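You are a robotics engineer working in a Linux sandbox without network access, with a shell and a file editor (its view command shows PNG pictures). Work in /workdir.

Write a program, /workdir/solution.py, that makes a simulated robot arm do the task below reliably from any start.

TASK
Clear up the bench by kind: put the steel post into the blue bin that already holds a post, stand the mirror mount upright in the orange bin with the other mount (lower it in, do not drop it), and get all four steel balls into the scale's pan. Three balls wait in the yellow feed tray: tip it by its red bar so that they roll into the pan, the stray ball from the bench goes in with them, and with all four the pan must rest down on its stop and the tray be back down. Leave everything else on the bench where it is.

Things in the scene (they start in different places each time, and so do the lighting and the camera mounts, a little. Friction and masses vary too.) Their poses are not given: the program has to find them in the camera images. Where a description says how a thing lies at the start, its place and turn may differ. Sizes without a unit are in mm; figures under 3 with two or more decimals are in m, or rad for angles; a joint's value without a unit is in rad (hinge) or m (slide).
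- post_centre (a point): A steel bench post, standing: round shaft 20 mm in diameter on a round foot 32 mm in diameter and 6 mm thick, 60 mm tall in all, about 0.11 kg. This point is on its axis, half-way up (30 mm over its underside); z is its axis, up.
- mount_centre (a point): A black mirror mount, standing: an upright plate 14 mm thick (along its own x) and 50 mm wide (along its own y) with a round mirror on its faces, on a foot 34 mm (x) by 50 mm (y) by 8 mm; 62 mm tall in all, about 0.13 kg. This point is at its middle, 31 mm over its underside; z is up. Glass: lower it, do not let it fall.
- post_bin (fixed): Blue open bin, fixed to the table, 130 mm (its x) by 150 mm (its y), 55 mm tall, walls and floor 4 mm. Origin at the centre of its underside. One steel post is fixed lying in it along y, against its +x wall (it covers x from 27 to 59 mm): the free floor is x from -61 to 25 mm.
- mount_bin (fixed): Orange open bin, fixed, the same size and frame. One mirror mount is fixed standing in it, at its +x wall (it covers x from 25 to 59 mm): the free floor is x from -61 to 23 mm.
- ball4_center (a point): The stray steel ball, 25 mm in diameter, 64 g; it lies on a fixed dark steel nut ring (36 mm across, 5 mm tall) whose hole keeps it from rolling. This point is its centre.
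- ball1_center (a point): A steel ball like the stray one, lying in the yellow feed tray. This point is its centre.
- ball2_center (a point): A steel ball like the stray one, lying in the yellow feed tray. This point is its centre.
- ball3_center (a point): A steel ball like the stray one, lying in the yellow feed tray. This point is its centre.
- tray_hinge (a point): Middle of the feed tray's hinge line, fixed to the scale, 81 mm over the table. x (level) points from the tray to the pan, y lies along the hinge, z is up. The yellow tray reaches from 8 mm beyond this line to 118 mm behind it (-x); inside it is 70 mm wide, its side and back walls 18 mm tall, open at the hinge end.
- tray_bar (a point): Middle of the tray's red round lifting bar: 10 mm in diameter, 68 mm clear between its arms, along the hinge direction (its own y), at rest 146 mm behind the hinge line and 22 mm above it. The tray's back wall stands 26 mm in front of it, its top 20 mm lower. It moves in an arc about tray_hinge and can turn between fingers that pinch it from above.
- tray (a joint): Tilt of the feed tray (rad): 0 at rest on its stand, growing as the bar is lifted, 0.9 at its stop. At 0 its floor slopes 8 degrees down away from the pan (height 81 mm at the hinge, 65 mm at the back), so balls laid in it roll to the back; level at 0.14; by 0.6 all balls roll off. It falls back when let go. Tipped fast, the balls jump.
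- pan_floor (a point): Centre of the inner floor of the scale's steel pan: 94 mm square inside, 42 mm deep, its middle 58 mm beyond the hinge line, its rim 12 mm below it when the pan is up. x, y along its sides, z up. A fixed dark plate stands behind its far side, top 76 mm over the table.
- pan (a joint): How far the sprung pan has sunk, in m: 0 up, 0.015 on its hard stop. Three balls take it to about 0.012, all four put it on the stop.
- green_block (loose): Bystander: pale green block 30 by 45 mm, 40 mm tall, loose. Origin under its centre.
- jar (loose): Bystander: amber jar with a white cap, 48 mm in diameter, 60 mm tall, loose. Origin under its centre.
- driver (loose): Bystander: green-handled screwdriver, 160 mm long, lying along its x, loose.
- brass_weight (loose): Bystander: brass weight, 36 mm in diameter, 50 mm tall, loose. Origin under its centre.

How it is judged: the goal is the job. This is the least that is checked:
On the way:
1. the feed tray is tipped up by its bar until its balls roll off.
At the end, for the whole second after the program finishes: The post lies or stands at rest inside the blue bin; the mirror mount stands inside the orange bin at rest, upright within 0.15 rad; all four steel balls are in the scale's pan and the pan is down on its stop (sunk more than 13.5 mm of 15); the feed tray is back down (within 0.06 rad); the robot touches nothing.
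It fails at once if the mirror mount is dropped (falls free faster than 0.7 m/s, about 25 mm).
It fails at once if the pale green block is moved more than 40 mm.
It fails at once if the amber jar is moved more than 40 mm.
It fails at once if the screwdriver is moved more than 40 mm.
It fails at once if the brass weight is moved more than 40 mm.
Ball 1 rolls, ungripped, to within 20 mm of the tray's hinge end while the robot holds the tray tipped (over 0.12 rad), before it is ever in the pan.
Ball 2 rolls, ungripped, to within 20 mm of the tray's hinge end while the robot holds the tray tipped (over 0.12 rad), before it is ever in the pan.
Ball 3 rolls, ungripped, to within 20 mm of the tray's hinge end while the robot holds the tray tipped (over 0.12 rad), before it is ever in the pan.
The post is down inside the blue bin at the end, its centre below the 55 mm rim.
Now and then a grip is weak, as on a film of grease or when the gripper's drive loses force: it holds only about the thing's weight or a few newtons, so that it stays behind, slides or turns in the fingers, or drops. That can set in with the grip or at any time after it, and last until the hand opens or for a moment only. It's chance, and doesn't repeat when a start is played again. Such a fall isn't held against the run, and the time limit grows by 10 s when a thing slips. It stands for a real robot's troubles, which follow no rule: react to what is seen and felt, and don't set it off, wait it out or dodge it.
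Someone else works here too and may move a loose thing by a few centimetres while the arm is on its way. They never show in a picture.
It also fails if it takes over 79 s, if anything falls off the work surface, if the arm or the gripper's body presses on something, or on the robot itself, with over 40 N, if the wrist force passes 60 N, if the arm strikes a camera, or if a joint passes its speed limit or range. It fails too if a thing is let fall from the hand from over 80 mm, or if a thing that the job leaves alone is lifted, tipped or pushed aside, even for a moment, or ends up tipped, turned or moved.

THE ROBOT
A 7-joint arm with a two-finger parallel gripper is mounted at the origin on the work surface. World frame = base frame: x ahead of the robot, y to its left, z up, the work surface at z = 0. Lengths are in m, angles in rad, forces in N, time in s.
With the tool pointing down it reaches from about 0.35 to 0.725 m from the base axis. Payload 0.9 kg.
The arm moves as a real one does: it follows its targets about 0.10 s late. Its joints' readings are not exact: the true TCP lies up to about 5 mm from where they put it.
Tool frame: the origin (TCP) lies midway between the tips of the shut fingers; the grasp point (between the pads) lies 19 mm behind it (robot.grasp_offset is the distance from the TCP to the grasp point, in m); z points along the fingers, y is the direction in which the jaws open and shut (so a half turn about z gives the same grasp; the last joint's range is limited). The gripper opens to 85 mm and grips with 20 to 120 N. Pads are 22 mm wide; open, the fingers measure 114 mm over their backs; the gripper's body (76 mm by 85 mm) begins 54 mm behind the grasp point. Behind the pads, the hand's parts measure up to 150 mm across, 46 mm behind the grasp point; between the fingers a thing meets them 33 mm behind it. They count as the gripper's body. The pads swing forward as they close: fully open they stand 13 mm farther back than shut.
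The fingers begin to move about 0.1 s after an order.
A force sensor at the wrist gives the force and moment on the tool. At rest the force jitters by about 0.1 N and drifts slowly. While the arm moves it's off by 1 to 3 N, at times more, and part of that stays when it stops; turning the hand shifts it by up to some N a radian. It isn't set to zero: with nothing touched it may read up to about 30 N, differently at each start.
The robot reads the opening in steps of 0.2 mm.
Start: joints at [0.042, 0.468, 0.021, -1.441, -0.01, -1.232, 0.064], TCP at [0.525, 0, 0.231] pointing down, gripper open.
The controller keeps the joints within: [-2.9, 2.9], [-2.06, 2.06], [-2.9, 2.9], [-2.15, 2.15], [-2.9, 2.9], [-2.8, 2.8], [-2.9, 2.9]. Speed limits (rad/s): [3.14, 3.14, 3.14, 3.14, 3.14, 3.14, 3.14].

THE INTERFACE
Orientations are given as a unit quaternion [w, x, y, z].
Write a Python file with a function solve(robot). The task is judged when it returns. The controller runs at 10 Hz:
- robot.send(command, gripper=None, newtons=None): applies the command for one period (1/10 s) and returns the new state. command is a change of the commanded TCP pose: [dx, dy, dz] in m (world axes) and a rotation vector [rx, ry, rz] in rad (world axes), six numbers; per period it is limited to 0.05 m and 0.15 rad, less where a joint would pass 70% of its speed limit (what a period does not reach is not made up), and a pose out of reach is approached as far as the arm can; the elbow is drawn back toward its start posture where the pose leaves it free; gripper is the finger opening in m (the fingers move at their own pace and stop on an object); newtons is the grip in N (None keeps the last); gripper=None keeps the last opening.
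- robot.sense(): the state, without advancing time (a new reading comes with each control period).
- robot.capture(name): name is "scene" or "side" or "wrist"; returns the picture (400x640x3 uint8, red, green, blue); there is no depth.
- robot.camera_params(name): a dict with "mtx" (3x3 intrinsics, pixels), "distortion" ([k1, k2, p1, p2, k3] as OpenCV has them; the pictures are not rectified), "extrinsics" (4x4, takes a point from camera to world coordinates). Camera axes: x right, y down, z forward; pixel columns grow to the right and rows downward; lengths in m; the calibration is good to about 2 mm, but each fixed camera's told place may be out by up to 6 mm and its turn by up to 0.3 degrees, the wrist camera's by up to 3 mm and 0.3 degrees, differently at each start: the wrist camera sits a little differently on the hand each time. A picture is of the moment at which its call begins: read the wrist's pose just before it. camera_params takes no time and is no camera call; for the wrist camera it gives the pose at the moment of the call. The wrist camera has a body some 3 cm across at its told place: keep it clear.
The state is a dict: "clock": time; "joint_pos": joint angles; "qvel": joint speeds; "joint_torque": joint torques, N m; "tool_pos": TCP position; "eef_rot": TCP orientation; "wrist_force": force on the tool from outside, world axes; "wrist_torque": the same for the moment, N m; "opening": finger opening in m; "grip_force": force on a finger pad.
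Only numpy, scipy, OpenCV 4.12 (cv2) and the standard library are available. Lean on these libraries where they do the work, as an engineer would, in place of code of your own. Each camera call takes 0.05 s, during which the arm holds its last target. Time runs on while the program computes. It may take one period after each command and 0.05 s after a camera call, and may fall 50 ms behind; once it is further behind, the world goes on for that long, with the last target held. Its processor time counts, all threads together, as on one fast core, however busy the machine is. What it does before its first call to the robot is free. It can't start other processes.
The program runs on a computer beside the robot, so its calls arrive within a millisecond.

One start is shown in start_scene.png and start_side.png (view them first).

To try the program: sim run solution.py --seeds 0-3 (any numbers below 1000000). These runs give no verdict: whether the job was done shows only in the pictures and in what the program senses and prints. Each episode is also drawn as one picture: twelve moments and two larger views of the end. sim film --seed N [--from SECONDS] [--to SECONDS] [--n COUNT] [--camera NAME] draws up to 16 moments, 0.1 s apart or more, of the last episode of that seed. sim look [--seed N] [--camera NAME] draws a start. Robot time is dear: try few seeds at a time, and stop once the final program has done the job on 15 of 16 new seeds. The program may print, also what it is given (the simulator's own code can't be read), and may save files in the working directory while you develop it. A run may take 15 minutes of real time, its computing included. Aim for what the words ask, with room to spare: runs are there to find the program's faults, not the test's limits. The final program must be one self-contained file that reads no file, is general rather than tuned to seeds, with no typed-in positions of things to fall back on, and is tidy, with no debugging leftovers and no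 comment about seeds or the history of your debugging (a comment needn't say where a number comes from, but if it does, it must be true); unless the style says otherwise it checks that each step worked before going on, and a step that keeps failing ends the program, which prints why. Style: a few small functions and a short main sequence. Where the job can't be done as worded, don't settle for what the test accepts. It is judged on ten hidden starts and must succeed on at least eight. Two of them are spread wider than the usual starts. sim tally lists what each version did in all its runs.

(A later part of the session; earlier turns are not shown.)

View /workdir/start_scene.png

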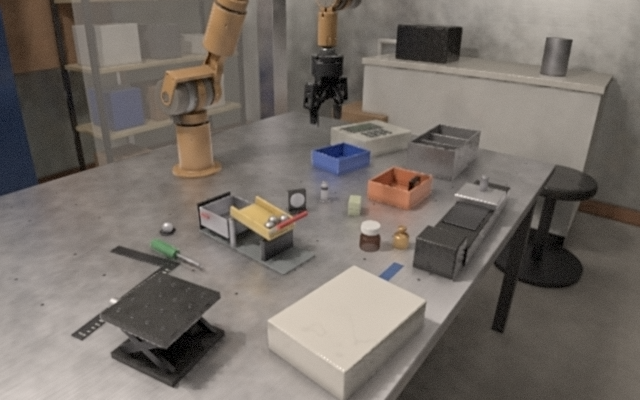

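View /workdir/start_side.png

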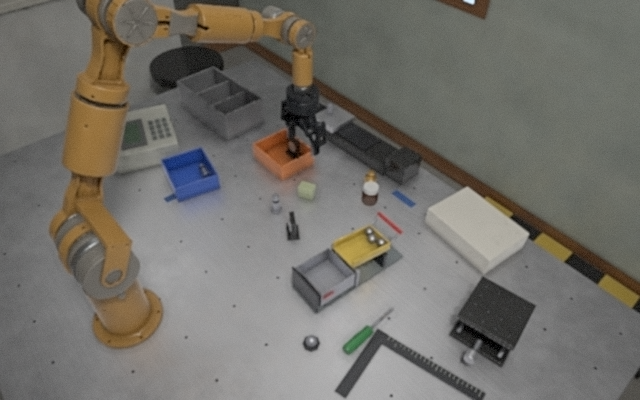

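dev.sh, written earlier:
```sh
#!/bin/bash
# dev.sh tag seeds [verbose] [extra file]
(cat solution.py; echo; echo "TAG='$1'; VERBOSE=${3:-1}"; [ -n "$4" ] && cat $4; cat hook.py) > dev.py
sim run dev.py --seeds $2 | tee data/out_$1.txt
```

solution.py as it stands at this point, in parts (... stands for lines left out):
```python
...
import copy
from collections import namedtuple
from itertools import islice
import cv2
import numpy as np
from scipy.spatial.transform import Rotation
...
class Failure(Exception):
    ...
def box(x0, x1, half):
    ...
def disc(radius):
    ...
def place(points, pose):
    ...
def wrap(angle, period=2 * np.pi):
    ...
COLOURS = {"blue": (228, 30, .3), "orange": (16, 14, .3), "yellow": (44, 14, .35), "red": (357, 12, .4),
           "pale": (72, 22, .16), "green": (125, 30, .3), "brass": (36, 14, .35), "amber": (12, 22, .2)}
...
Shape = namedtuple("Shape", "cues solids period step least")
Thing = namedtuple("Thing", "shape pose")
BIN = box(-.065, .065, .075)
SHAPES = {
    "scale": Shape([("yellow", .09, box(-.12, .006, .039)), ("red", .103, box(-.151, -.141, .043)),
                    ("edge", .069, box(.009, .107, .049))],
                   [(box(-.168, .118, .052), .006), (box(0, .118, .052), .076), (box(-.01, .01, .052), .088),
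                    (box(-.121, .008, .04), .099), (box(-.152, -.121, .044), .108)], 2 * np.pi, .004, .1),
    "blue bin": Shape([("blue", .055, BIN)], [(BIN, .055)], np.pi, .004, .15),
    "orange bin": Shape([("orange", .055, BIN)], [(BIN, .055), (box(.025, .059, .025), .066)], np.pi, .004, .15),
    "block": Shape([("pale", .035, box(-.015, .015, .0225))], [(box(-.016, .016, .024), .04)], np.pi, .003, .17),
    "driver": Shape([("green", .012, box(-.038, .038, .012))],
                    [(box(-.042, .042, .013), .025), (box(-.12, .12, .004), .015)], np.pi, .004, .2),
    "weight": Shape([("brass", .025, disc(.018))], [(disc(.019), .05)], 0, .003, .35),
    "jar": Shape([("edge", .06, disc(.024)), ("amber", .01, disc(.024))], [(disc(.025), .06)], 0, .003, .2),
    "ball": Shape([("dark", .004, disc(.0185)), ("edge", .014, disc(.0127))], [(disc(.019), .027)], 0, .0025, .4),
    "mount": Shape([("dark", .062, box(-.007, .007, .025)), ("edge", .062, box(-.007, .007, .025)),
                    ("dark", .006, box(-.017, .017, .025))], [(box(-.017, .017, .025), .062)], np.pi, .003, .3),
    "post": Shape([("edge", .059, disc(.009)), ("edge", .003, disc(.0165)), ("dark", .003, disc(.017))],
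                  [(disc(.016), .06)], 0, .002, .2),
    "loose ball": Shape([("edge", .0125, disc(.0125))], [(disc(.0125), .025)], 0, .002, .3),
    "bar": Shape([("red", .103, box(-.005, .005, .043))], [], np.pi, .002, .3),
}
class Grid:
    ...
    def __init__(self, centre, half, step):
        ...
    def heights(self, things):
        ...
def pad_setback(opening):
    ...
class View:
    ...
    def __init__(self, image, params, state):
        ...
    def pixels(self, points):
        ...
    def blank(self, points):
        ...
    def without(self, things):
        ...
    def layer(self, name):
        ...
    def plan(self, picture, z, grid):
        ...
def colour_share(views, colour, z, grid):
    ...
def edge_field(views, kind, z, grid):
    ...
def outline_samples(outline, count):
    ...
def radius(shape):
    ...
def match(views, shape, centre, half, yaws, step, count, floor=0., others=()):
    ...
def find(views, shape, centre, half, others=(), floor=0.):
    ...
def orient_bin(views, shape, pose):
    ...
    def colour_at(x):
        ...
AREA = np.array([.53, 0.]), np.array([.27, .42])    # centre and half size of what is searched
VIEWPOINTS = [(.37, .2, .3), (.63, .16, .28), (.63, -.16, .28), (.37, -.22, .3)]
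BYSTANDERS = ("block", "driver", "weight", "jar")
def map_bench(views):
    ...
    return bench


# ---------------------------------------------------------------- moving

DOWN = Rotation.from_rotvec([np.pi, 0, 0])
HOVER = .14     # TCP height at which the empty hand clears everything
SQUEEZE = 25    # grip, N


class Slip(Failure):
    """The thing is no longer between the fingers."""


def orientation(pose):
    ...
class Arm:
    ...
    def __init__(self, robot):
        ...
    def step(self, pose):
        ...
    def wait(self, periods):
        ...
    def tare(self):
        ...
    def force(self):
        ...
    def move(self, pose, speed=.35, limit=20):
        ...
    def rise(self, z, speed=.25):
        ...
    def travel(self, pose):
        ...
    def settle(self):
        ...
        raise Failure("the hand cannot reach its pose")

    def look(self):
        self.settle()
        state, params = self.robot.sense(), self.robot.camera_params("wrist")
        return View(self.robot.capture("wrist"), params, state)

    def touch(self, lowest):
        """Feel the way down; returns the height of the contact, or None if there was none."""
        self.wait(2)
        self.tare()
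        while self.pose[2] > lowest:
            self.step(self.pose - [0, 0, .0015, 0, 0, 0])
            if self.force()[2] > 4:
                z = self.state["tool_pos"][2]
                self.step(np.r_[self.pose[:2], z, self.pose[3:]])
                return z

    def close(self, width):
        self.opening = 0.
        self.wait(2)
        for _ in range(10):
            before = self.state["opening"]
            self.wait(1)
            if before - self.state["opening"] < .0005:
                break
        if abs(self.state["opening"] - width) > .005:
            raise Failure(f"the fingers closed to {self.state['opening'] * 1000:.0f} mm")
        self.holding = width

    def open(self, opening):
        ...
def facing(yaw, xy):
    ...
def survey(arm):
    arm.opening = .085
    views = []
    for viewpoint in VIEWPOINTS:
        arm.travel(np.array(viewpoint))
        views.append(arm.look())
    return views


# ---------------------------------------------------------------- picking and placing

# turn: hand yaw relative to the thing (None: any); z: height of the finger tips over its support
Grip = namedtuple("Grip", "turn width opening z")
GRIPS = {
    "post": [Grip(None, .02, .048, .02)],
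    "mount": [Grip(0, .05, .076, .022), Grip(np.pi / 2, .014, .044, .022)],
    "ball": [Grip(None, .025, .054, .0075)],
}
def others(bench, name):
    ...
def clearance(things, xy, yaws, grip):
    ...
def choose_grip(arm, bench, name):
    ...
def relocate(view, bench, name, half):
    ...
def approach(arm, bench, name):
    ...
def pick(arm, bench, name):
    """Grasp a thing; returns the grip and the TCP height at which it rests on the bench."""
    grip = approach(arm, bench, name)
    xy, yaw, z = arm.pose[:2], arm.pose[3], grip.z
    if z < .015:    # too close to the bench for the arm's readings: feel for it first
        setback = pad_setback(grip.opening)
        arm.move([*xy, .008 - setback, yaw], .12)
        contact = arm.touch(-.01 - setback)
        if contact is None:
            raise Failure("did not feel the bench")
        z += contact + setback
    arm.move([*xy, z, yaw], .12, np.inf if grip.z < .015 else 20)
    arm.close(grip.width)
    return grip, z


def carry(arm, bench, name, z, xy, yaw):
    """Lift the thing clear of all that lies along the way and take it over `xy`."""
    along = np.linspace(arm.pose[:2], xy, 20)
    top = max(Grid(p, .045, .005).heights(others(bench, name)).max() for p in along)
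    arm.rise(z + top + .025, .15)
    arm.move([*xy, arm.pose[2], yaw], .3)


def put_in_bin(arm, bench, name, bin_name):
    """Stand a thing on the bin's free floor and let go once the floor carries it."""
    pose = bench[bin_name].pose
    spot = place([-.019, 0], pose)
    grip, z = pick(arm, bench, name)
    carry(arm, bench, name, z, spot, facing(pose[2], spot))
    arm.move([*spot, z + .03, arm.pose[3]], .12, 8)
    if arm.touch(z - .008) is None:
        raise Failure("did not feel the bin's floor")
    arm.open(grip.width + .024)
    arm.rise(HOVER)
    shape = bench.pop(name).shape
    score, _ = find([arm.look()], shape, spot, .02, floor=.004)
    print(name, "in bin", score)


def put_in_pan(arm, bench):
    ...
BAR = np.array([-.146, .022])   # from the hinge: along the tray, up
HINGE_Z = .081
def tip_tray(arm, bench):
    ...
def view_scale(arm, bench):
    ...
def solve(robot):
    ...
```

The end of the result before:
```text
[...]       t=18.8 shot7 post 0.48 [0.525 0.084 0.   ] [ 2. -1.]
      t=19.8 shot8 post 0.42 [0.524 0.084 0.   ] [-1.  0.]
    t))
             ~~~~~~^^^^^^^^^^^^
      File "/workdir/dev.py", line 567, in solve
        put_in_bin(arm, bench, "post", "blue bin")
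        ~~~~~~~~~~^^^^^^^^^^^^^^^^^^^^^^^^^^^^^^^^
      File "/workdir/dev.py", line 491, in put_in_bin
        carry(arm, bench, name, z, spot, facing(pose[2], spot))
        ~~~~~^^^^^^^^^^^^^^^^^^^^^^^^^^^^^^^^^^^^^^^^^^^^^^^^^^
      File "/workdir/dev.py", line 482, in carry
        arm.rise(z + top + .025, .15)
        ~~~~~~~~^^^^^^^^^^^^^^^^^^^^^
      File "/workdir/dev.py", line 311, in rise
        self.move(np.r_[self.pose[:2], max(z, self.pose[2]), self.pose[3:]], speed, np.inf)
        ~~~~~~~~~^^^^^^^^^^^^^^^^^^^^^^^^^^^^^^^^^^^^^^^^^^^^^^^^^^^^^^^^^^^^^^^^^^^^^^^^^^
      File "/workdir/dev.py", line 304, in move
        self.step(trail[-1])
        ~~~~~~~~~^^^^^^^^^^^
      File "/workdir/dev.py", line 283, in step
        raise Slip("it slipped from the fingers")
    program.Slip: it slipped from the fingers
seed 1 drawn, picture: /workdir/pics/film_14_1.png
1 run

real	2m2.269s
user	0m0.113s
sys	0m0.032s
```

```bash
cd /workdir; cat > steps.py <<'E'
import pickle,sys,numpy as np
np.set_printoptions(precision=1,suppress=True,linewidth=200,floatmode='fixed')
L=pickle.load(open(sys.argv[1],'rb')); a,b=map(float,sys.argv[2:4])
f0=L['steps'][0][2]['wrist_force']
for c,k,s in L['steps']:
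    if a<=s['clock']<=b: print(f"{s['clock']:.2f}",np.array(c[:3])*1e3,s['tool_pos']*1e3,'F',s['wrist_force']-f0,k['gripper'],f"{s['opening']*1e3:.1f} g{s['grip_force']:.1f}")
E
cat > shots.py <<'E'
import pickle,sys,numpy as np,cv2
from solution import *
L=pickle.load(open(sys.argv[1],'rb')); a=int(sys.argv[2]); b=int(sys.argv[3]) if len(sys.argv)>3 else 99
out=[]
for i,s in enumerate(L['shots']):
    if not a<=i<=b: continue
    v=View(*s[1:]); im=cv2.undistort(s[1],s[2]['mtx'],s[2]['distortion'])
    im=(im[:,:,::-1]*(.7+.3*v.seen[...,None])*1.25).clip(0,255).astype('u1').copy(); k=0
    for n,nv,shape,c,h,o,fl,(sc,p) in L['finds']:
        if n-nv<=i<n and p is not None:
            ok=sc>=SHAPES[shape].least
            for cue,z,ol in SHAPES[shape].cues:
                q=place(ol,p); cv2.polylines(im,[(v.pixels(np.c_[q,np.full(len(q),z+fl)])*16).astype(np.int32)],True,(0,255,0) if ok else (0,0,255),1,cv2.LINE_AA,4)
            k+=1; cv2.putText(im,f'{shape} {sc:.2f}',(5,15+14*k),0,.45,(0,255,255))
    cv2.putText(im,f"{i} t={s[3]['clock']:.1f}",(5,14),0,.5,(0,255,255)); out.append(im)
while len(out)%3: out.append(out[0]*0)
cv2.imwrite('m.png',np.vstack([np.hstack(out[k:k+3]) for k in range(0,len(out),3)]))
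E
python3 steps.py data/run_a_*.pkl 10 24; python3 shots.py data/run_a_*.pkl 0
```

View /workdir/m.png

View /workdir/pics/film_14_1.png

```text
10.02 [0.0 0.0 0.0] [532.7 -72.7  47.8] F [-0.0  0.2 -0.6] 0.054 53.9 g0.0
10.12 [0.0 0.0 0.0] [532.8 -72.7  47.8] F [ 0.1  0.0 -0.0] 0.054 53.9 g0.0
10.27 [0.0 0.0 0.0] [532.7 -72.6  47.9] F [ 0.2 -0.0 -0.0] 0.054 53.9 g0.0
10.37 [0.0 0.0 0.0] [532.6 -72.6  47.9] F [ 0.1 -0.0 -0.0] 0.054 53.9 g0.0
10.47 [ 0.0  0.0 -1.8] [532.6 -72.6  47.7] F [0.2 0.0 0.2] 0.054 53.9 g0.0
10.57 [ 0.0  0.0 -5.3] [533.0 -72.6  45.5] F [ 0.1  0.3 -0.1] 0.054 53.9 g0.0
10.67 [ 0.0  0.0 -8.8] [532.9 -72.6  39.6] F [-0.3  0.1  0.4] 0.054 53.9 g0.0
10.77 [  0.0   0.0 -10.6] [532.6 -72.6  30.3] F [-0.6  0.6 -0.1] 0.054 53.9 g0.0
10.87 [ 0.0  0.0 -8.8] [532.2 -72.5  19.7] F [-0.8  0.5  0.2] 0.054 53.9 g0.0
10.97 [ 0.0  0.0 -5.3] [531.8 -72.5  11.2] F [0.0 0.5 0.5] 0.054 53.9 g0.0
11.07 [ 0.0  0.0 -1.8] [531.8 -72.5   6.4] F [-0.3  0.5 -0.0] 0.054 53.9 g0.0
11.17 [0.0 0.0 0.0] [532.1 -72.5   5.1] F [ 0.2  0.1 -0.2] 0.054 53.9 g0.0
11.27 [0.0 0.0 0.0] [532.1 -72.5   5.1] F [ 0.2  0.1 -0.1] 0.054 53.9 g0.0
11.37 [ 0.0  0.0 -1.5] [532.3 -72.5   5.1] F [0.4 0.2 0.2] 0.054 53.9 g0.0
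11.47 [ 0.0  0.0 -1.5] [532.5 -72.6   3.9] F [ 0.5 -0.0 -0.2] 0.054 53.9 g0.0
11.57 [ 0.0  0.0 -1.5] [532.5 -72.6   2.3] F [ 0.1  0.0 -0.1] 0.054 53.9 g0.0
11.67 [ 0.0  0.0 -1.5] [532.6 -72.6   0.7] F [-0.2 -0.3 -0.2] 0.054 53.9 g0.0
11.77 [ 0.0  0.0 -1.5] [532.7 -72.6  -0.8] F [ 0.2  0.2 -0.0] 0.054 53.9 g0.0
11.87 [ 0.0  0.0 -1.5] [532.5 -72.6  -2.4] F [-0.3 -0.1  0.2] 0.054 53.9 g0.0
11.97 [ 0.0  0.0 -1.5] [532.4 -72.6  -4.0] F [ 0.4 -0.4  0.0] 0.054 53.9 g0.0
12.07 [ 0.0  0.0 -1.5] [532.4 -72.5  -5.4] F [ 0.3 -0.0 -0.1] 0.054 53.9 g0.0
12.17 [ 0.0  0.0 -1.5] [532.4 -72.5  -5.7] F [-3.3  1.4 16.7] 0.054 53.9 g8.3
12.27 [0.0 0.0 3.2] [532.4 -72.5  -5.7] F [-2.9  1.6 19.8] 0.054 53.9 g9.9
12.37 [0.0 0.0 5.4] [532.3 -72.6  -5.4] F [ 0.7 -0.3  0.0] 0.054 53.9 g0.0
12.47 [0.0 0.0 5.4] [530.2 -72.3  -2.6] F [-0.4  0.5  0.3] 0.054 53.9 g0.0
12.57 [0.0 0.0 0.0] [529.9 -72.5   2.4] F [0.0 0.3 0.9] 0.0 53.9 g0.0
12.67 [0.0 0.0 0.0] [531.0 -72.5   4.4] F [0.0 0.5 0.6] 0.0 40.8 g0.0
12.77 [0.0 0.0 0.0] [531.5 -72.8   4.9] F [-1.1 -7.6  3.7] 0.0 25.7 g4.3
12.87 [0.0 0.0 0.0] [531.6 -73.6   5.4] F [-0.4 -1.9  0.4] 0.0 22.9 g24.5
12.97 [0.0 0.0 0.0] [531.6 -73.6   5.4] F [-0.6 -2.0  0.2] 0.0 22.9 g24.5
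13.07 [0.0 0.0 2.3] [531.7 -73.2   5.9] F [-0.2 -0.5 -0.5] 0.0 22.9 g24.5
13.17 [0.0 0.0 6.9] [531.7 -72.4   8.8] F [-0.1  0.6 -0.5] 0.0 22.9 g24.5
13.27 [ 0.0  0.0 11.5] [531.8 -72.2  16.4] F [ 0.9  1.1 -1.1] 0.0 22.9 g24.5
13.37 [ 0.0  0.0 13.8] [532.2 -72.1  28.4] F [ 0.2  0.7 -0.5] 0.0 22.9 g24.5
13.47 [ 0.0  0.0 13.8] [532.6 -72.2  42.6] F [-0.3 -0.6 -0.3] 0.0 22.9 g24.5
13.57 [ 0.0  0.0 13.8] [532.8 -72.2  56.6] F [ 0.1 -0.3 -0.1] 0.0 22.9 g24.5
13.67 [ 0.0  0.0 13.8] [532.7 -72.2  70.4] F [ 1.1  0.4 -0.9] 0.0 22.9 g24.5
13.77 [ 0.0  0.0 13.8] [532.6 -72.3  84.2] F [ 1.0 -0.0 -1.0] 0.0 22.9 g24.5
13.87 [ 0.0  0.0 13.8] [532.5 -72.3  98.0] F [ 0.5  0.1 -1.1] 0.0 22.9 g24.5
13.97 [ 0.0  0.0 11.5] [532.6 -72.3 111.4] F [-0.1  0.9 -0.3] 0.0 22.9 g24.5
14.07 [0.0 0.0 6.9] [532.7 -72.3 122.3] F [-0.1 -0.3  0.1] 0.0 22.9 g24.5
14.17 [0.0 0.0 2.3] [532.8 -71.8 128.3] F [0.5 0.3 0.8] 0.0 22.9 g24.5
14.27 [-2.4 -4.0  0.0] [532.5 -72.0 130.0] F [ 0.1  0.6 -0.5] 0.0 22.9 g24.5
14.37 [ -7.3 -12.1   0.0] [530.2 -77.0 130.7] F [ 0.1  0.9 -0.1] 0.0 22.9 g24.5
14.47 [-12.2 -20.2   0.0] [522.3 -89.5 130.1] F [ 0.4  3.1 -1.2] 0.0 22.9 g24.5
14.57 [-14.7 -24.2   0.0] [ 509.5 -110.6  130.0] F [-0.3  1.5 -1.6] 0.0 22.9 g24.5
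14.67 [-14.7 -24.2   0.0] [ 494.9 -135.2  130.2] F [ 0.7  0.2 -0.4] 0.0 22.9 g24.5
14.77 [-14.7 -24.2   0.0] [ 480.2 -159.7  130.3] F [ 0.5  0.6 -1.5] 0.0 22.9 g24.5
14.87 [-12.2 -20.2   0.0] [ 465.9 -183.4  130.4] F [-0.4 -0.9  0.5] 0.0 22.9 g24.5
14.97 [ -7.3 -12.1   0.0] [ 454.1 -202.7  130.4] F [-0.7 -1.3  0.0] 0.0 22.9 g24.5
15.07 [-2.4 -4.0  0.0] [ 447.2 -214.1  130.3] F [-0.3 -0.6 -0.1] 0.0 22.9 g24.5
15.17 [ 0.0  0.0 -1.9] [ 445.0 -217.7  129.9] F [-0.4 -0.6 -0.5] 0.0 22.9 g24.5
15.27 [ 0.0  0.0 -5.7] [ 445.4 -217.9  128.8] F [-0.1  0.7 -0.2] 0.0 22.9 g24.5
15.37 [ 0.0  0.0 -9.5] [ 445.7 -218.0  123.1] F [ 0.7 -0.6  0.2] 0.0 22.9 g24.5
15.47 [  0.0   0.0 -11.5] [ 445.2 -217.8  112.4] F [-0.4 -0.4 -0.6] 0.0 22.9 g24.5
15.57 [  0.0   0.0 -11.5] [ 444.7 -217.6  100.0] F [-0.4  0.3 -1.0] 0.0 22.9 g24.5
15.67 [  0.0   0.0 -11.5] [ 444.5 -217.6   88.0] F [-0.5  0.6 -1.3] 0.0 22.9 g24.5
15.77 [  0.0   0.0 -11.5] [ 444.3 -217.9   76.5] F [ 0.1  1.1 -2.0] 0.0 22.9 g24.5
15.87 [  0.0   0.0 -11.5] [ 444.1 -218.4   65.1] F [-0.6 -0.4 -0.4] 0.0 22.9 g24.5
15.97 [ 0.0  0.0 -9.5] [ 443.7 -218.8   54.0] F [-0.2 -0.4 -0.0] 0.0 22.9 g24.5
16.07 [ 0.0  0.0 -5.7] [ 443.5 -218.8   45.0] F [-0.6 -0.4 -1.7] 0.0 22.9 g24.5
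16.17 [ 0.0  0.0 -1.9] [ 443.7 -218.3   39.7] F [-0.2  0.7 -0.8] 0.0 22.9 g24.5
16.27 [0.0 0.0 0.0] [ 444.1 -218.2   38.1] F [-0.1  0.5 -0.7] 0.038 22.9 g24.5
16.37 [0.0 0.0 0.0] [ 444.3 -218.2   38.1] F [-0.1  0.2  0.2] 0.038 36.3 g0.0
16.47 [0.0 0.0 3.4] [ 444.2 -218.2   38.1] F [-0.1  0.2  0.1] 0.038 38.0 g0.0
16.57 [ 0.0  0.0 10.3] [ 442.2 -217.1   40.4] F [-0.8  0.3 -1.3] 0.038 38.0 g0.0
16.67 [ 0.0  0.0 17.1] [ 441.6 -216.5   51.5] F [-0.2 -0.6 -0.4] 0.038 38.0 g0.0
16.77 [ 0.0  0.0 20.5] [ 442.7 -216.4   69.3] F [ 0.3 -0.0 -0.3] 0.038 38.0 g0.0
16.87 [ 0.0  0.0 20.5] [ 443.3 -216.3   89.8] F [ 0.4  0.3 -1.2] 0.038 38.0 g0.0
16.97 [ 0.0  0.0 17.1] [ 443.7 -216.5  109.9] F [-0.4 -0.9  2.0] 0.038 38.0 g0.0
17.07 [ 0.0  0.0 10.2] [ 444.1 -216.7  126.2] F [-0.7  0.3  0.1] 0.038 38.0 g0.0
17.17 [0.0 0.0 3.4] [ 444.2 -217.1  136.0] F [0.4 0.9 0.7] 0.038 38.0 g0.0
17.27 [0.0 0.0 0.0] [ 444.1 -217.4  139.5] F [-0.0 -0.0  0.0] 0.048 38.0 g0.0
17.37 [0.0 0.0 0.0] [ 443.9 -217.6  139.8] F [ 0.1  0.1 -0.4] 0.048 47.9 g0.0
17.47 [1.5 5.6 0.0] [ 444.1 -217.3  139.9] F [ 0.2 -0.2 -0.2] 0.048 48.1 g0.0
17.57 [ 4.4 16.8  0.0] [ 446.5 -211.6  141.2] F [-0.5 -0.9 -0.2] 0.048 48.1 g0.0
17.67 [ 7.3 28.0  0.0] [ 451.5 -193.1  141.3] F [-0.4 -1.4  0.1] 0.048 48.1 g0.0
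17.77 [ 8.8 33.6  0.0] [ 459.2 -164.4  141.4] F [-1.2 -0.3  0.2] 0.048 48.1 g0.0
17.87 [ 8.8 33.6  0.0] [ 468.1 -130.7  141.5] F [1.7 0.2 0.8] 0.048 48.1 g0.0
17.97 [ 8.8 33.6  0.0] [477.0 -96.6 141.5] F [ 1.3  0.6 -0.2] 0.048 48.1 g0.0
18.07 [ 8.8 33.6  0.0] [484.8 -62.7 141.6] F [1.1 1.4 0.9] 0.048 48.1 g0.0
18.17 [ 8.8 33.6  0.0] [493.7 -29.1 142.9] F [-0.8  0.3  0.4] 0.048 48.1 g0.0
18.27 [ 8.8 33.6  0.0] [502.5   4.5 143.1] F [0.8 0.6 0.7] 0.048 48.1 g0.0
18.37 [ 7.3 28.0  0.0] [511.0  37.3 143.1] F [ 1.1  0.1 -0.8] 0.048 48.1 g0.0
18.47 [ 4.4 16.8  0.0] [517.7  64.3 142.9] F [0.5 1.3 0.8] 0.048 48.1 g0.0
18.57 [1.5 5.6 0.0] [521.7  80.2 142.6] F [-0.5  0.6  0.3] 0.048 48.1 g0.0
18.67 [0.0 0.0 0.0] [523.0  85.2 141.8] F [0.7 0.3 0.1] 0.048 48.1 g0.0
18.77 [0.0 0.0 0.0] [523.2  85.9 141.2] F [ 0.3  0.5 -0.0] 0.048 48.1 g0.0
18.92 [ 0.1 -0.0 -2.5] [523.3  84.2 140.6] F [ 0.2 -0.3  0.3] 0.048 48.1 g0.0
19.02 [ 0.2 -0.1 -7.5] [524.4  84.5 138.0] F [-0.1 -0.0  0.6] 0.048 48.1 g0.0
19.12 [  0.4  -0.2 -12.5] [526.0  84.9 130.2] F [-0.1 -0.3  0.1] 0.048 48.1 g0.0
19.22 [  0.5  -0.3 -15.0] [525.4  84.6 116.7] F [0.3 0.1 0.6] 0.048 48.1 g0.0
19.32 [  0.4  -0.2 -12.5] [525.2  84.3 101.8] F [ 0.5 -0.4 -0.2] 0.048 48.1 g0.0
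19.42 [ 0.2 -0.1 -7.5] [525.2  84.1  89.7] F [ 0.2  0.1 -0.3] 0.048 48.1 g0.0
19.52 [ 0.1 -0.0 -2.5] [525.1  83.9  82.7] F [-0.0  0.4 -0.4] 0.048 48.1 g0.0
19.62 [0.0 0.0 0.0] [525.3  83.9  80.6] F [-0.1  0.2 -0.1] 0.048 48.1 g0.0
19.72 [0.0 0.0 0.0] [525.4  83.9  80.6] F [-0.1  0.2  0.2] 0.048 48.1 g0.0
19.87 [-0.5  0.0  0.0] [525.2  83.9  80.7] F [ 0.0  0.1 -0.1] 0.048 48.1 g0.0
19.97 [-0.5  0.0  0.0] [525.1  84.0  80.7] F [0.2 0.2 0.1] 0.048 48.1 g0.0
20.07 [ 0.0  0.0 -2.0] [524.8  84.0  80.4] F [-0.4 -0.1  0.3] 0.048 48.1 g0.0
20.17 [ 0.0  0.0 -6.0] [525.0  84.1  78.2] F [0.1 0.5 0.8] 0.048 48.1 g0.0
20.27 [  0.0   0.0 -10.0] [525.0  84.1  71.5] F [1.1 0.9 0.1] 0.048 48.1 g0.0
20.37 [  0.0   0.0 -12.0] [524.7  84.0  61.0] F [ 0.1 -0.0  0.6] 0.048 48.1 g0.0
20.47 [  0.0   0.0 -12.0] [524.3  84.0  48.6] F [ 0.7 -0.1 -0.9] 0.048 48.1 g0.0
20.57 [  0.0   0.0 -10.0] [524.0  83.9  36.8] F [ 0.1 -0.3 -0.1] 0.048 48.1 g0.0
20.67 [ 0.0  0.0 -6.0] [523.9  83.9  27.4] F [-0.3 -0.0  0.1] 0.048 48.1 g0.0
20.77 [ 0.0  0.0 -2.0] [523.9  83.9  22.0] F [-0.2 -0.0 -0.3] 0.048 48.1 g0.0
20.87 [0.0 0.0 0.0] [524.1  83.9  20.4] F [-0.0 -0.1 -0.2] 0.0 48.1 g0.0
20.97 [0.0 0.0 0.0] [524.1  83.9  20.5] F [ 0.1  0.1 -0.1] 0.0 34.7 g0.0
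21.07 [0.0 0.0 0.0] [524.0  83.8  20.6] F [ 0.5 -0.7  1.0] 0.0 19.7 g3.9
21.17 [0.0 0.0 0.0] [523.9  83.8  20.6] F [ 0.8 -0.0  0.0] 0.0 19.2 g26.3
21.27 [0.0 0.0 2.2] [523.7  83.8  20.7] F [ 0.4 -0.2  0.5] 0.0 19.2 g26.3
21.37 [0.0 0.0 6.7] [522.3  83.6  21.3] F [ 0.0 -0.6 -1.0] 0.0 19.8 g4.0
21.47 [ 0.0  0.0 11.1] [522.1  83.5  28.1] F [ 0.0 -0.2 -0.6] 0.0 19.8 g1.8
21.57 [ 0.0  0.0 13.3] [523.2  83.8  40.8] F [-0.3 -0.4 -0.2] 0.0 19.8 g1.0
21.67 [ 0.0  0.0 13.3] [524.1  84.0  55.3] F [0.4 0.4 0.5] 0.0 16.4 g0.0
21.77 [ 0.0  0.0 13.3] [524.5  84.0  69.3] F [ 0.5 -0.1  0.2] 0.0 3.3 g0.0
```

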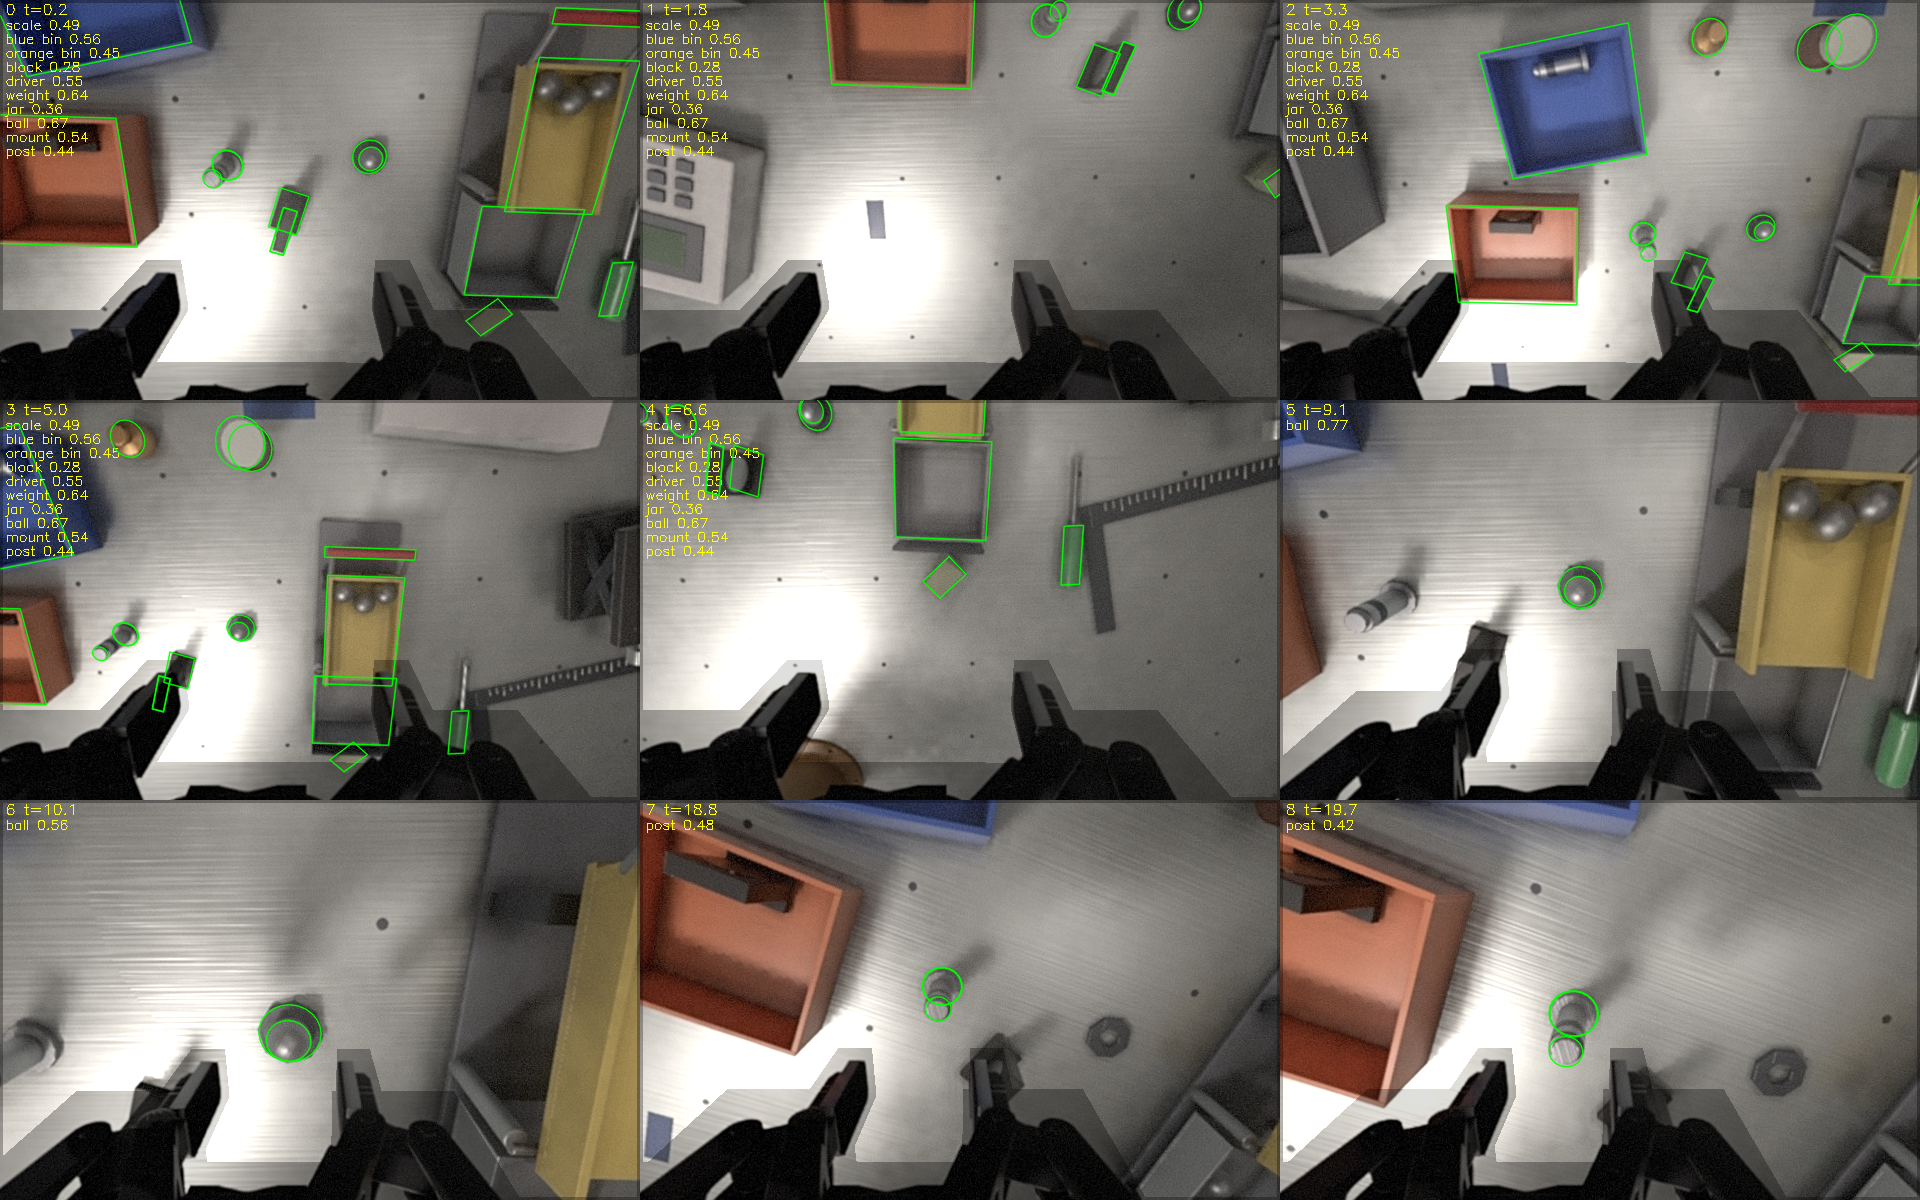

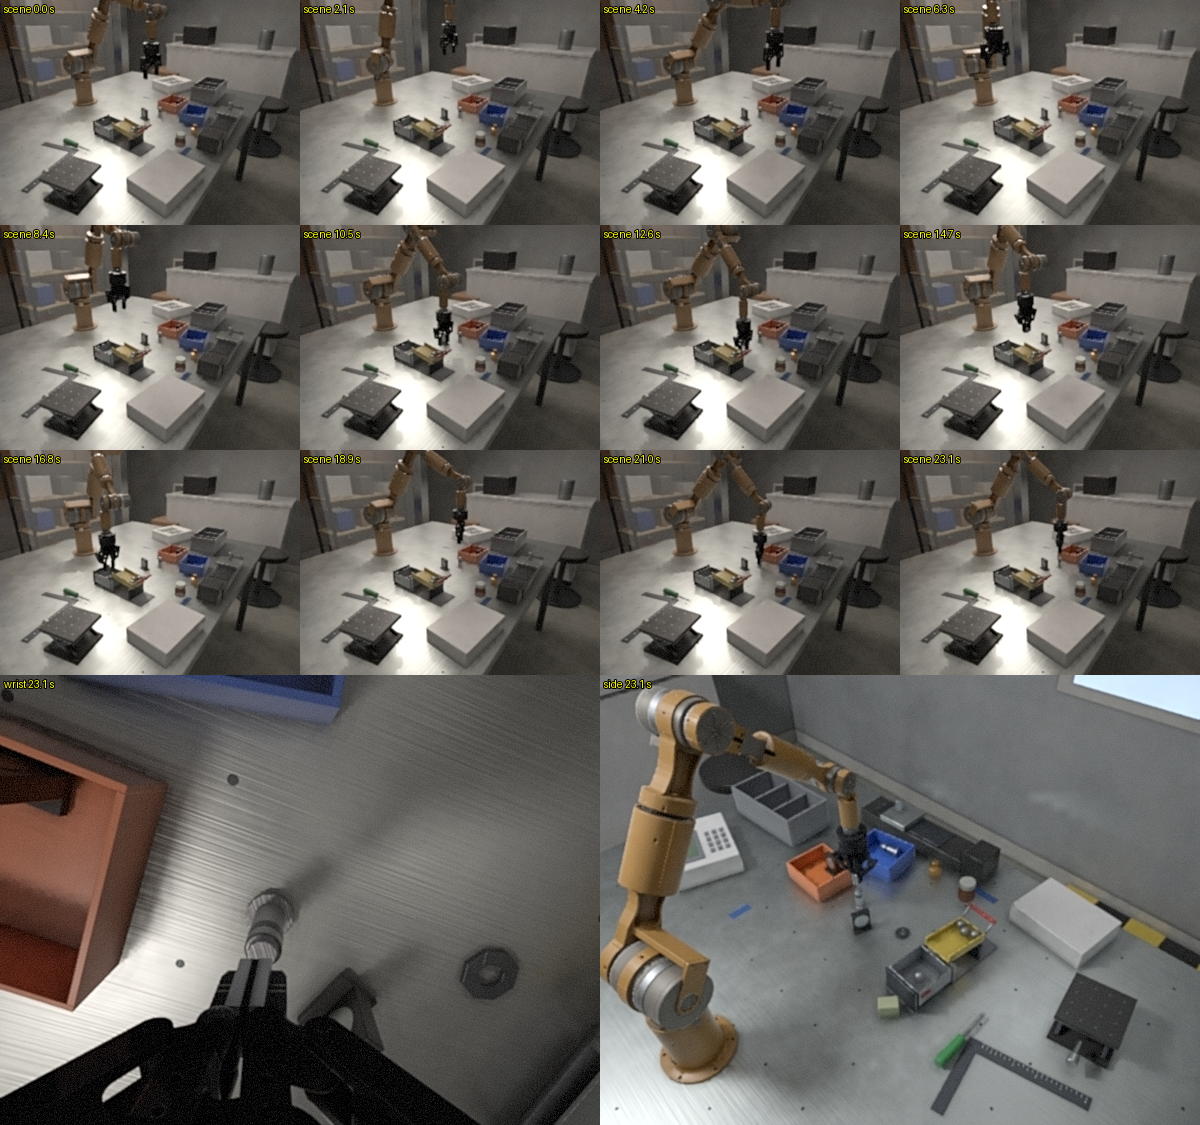

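```bash
cd /workdir; python3 - <<'E'
s=open('solution.py').read()
a=s.index("    def touch(self"); b=s.index("    def close(self")
s=s[:a]+'''    def touch(self, expected):
        """Feel the way down, slowly near the expected height; returns the height of the contact."""
        self.wait(2)
        self.tare()
        while self.pose[2] > expected - .014:
            self.step(self.pose - [0, 0, np.clip((self.pose[2] - expected - .004) / 4, .0012, .004), 0, 0, 0])
            if self.force()[2] > 4:
                z = self.state["tool_pos"][2]
                self.step(np.r_[self.pose[:2], z, self.pose[3:]])
                return z
        raise Failure("felt nothing to stand on")

'''+s[b:]
s=s.replace('''        arm.move([*xy, .008 - setback, yaw], .12)
        contact = arm.touch(-.01 - setback)
        if contact is None:
            raise Failure("did not feel the bench")
        z += contact + setback
    arm.move([*xy, z, yaw], .12, np.inf if grip.z < .015 else 20)
''','''        arm.move([*xy, .008 - setback, yaw], .12)
        z += arm.touch(-setback) + setback
    arm.move([*xy, z, yaw], .12, 30)
    arm.wait(1)
''')
s=s.replace('''    arm.move([*spot, z + .03, arm.pose[3]], .12, 8)
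    if arm.touch(z - .008) is None:
        raise Failure("did not feel the bin's floor")
''','''    arm.move([*spot, z + .04, arm.pose[3]], .15)
    arm.touch(z + .004)
''').replace("z + top + .025","z + top + .033").replace("SQUEEZE = 25","SQUEEZE = 22").replace(".054, .0075",".054, .007")
open('solution.py','w').write(s)
E
time ./dev.sh b 6,9 | grep -v "^ *{"
```

```text
seed 6: ran (53.87 s, 0.82 s of it while the program computed)
  peaks (forces smoothed over 0.04 s; joint_speed as a share of its limit): {'wrist_N': 13.76, 'joint_speed': 0.38}
  printed:
    data/run_b_355601038.pkl
      t=6.9 shot4 scale 0.52 [ 0.52   -0.162   3.0016] 
      t=6.9 shot4 blue bin 0.54 [ 0.355   0.261  -0.0443] 
      t=7.0 shot4 orange bin 0.43 [ 0.587   0.253  -0.0594] 
      t=7.0 shot4 block 0.55 [ 0.457  -0.017   0.3013] 
      t=7.1 shot4 driver 0.61 [ 0.369  -0.384   0.0478] 
      t=7.1 shot4 weight 0.71 [0.762 0.031 0.   ] 
      t=7.2 shot4 jar 0.35 [ 0.766 -0.086  0.   ] 
      t=7.2 shot4 ball 0.75 [0.466  0.1315 0.    ] 
      t=7.4 shot4 mount 0.60 [ 0.431 -0.262 -0.901] 
      t=7.5 shot4 post 0.45 [0.631 0.085 0.   ] 
      t=9.4 shot5 ball 0.95 [0.467  0.1315 0.    ] [1. 0.]
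      t=10.5 shot6 ball 0.72 [0.467  0.1305 0.    ] [ 0. -1.]
      t=19.8 shot7 post 0.58 [0.63  0.085 0.   ] [-1.  0.]
      t=20.8 shot8 post 0.50 [0.631 0.085 0.   ] [1. 0.]
      t=28.6 shot9 post 0.43 [0.337  0.2608 0.    ] [ 1. -1.]
    post in bin 0.4345286388782143
      t=31.0 shot10 driver 0.73 [ 0.369  -0.384   0.0478] [0. 0.]
      t=31.0 shot10 mount 0.74 [ 0.43  -0.262 -0.901] [-1.  0.]
      t=31.8 shot11 mount 0.63 [ 0.429 -0.263 -0.901] [-1. -1.]
      t=41.2 shot12 mount 0.41 [0.571  0.2531 0.0293] [ 3. -1.]
    mount in bin 0.40769571311969904
      t=43.2 shot13 bar 0.78 [ 0.6626 -0.1824 -0.1501] [-2.  0.]
seed 9: stopped at 33.17 s: the force at the wrist passed 60 N (33.17 s, 0.75 s of it while the program computed)
  peaks (forces smoothed over 0.04 s; joint_speed as a share of its limit): {'wrist_N': 61.3, 'joint_speed': 0.38}; upsets: ['post was moved 22 mm at 15.0 s']
  printed:
    data/run_b_355436981.pkl
      t=6.8 shot4 scale 0.43 [ 0.48   -0.295   3.0207] 
      t=6.8 shot4 blue bin 0.36 [0.516  0.252  0.1068] 
      t=6.9 shot4 orange bin 0.46 [0.326  0.301  0.1522] 
      t=6.9 shot4 block 0.25 [0.567  0.053  0.2181] 
      t=6.9 shot4 driver 0.54 [ 0.37   -0.385   0.0478] 
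      t=6.9 shot4 weight 0.66 [ 0.764 -0.032  0.   ] 
      t=7.0 shot4 jar 0.31 [ 0.743 -0.143  0.   ] 
      t=7.1 shot4 ball 0.63 [0.4575 0.09   0.    ] 
      t=7.3 shot4 mount 0.52 [ 0.328  -0.277  -1.1987] 
      t=7.4 shot4 post 0.40 [ 0.478 -0.118  0.   ] 
      t=9.2 shot5 block 0.59 [0.564  0.053  0.2181] [-3.  0.]
      t=9.2 shot5 ball 0.87 [0.4575 0.09   0.    ] [0. 0.]
      t=10.3 shot6 ball 0.61 [0.4575 0.09   0.    ] [0. 0.]
      t=19.6 shot7 post 0.42 [ 0.458 -0.131  0.   ] [-20. -13.]
      t=20.3 shot8 post 0.40 [ 0.457 -0.132  0.   ] [-1. -1.]
      t=21.2 shot9 post 0.39 [ 0.458 -0.132  0.   ] [1. 0.]
      t=29.3 shot10 post 0.34 [0.4971 0.248  0.    ] [ 0. -2.]
    post in bin 0.3405574369513053
      t=31.6 shot11 driver 0.74 [ 0.367  -0.383   0.0478] [-3.  2.]
      t=31.6 shot11 mount 0.53 [ 0.323  -0.277  -1.2359] [-5.  0.]
      t=32.5 shot12 mount 0.51 [ 0.323  -0.276  -1.1987] [0. 1.]
seed 6 drawn, picture: /workdir/pics/film_16_6.png
seed 9 drawn, picture: /workdir/pics/film_16_9.png
2 run

real	2m48.276s
user	0m0.109s
sys	0m0.035s
```

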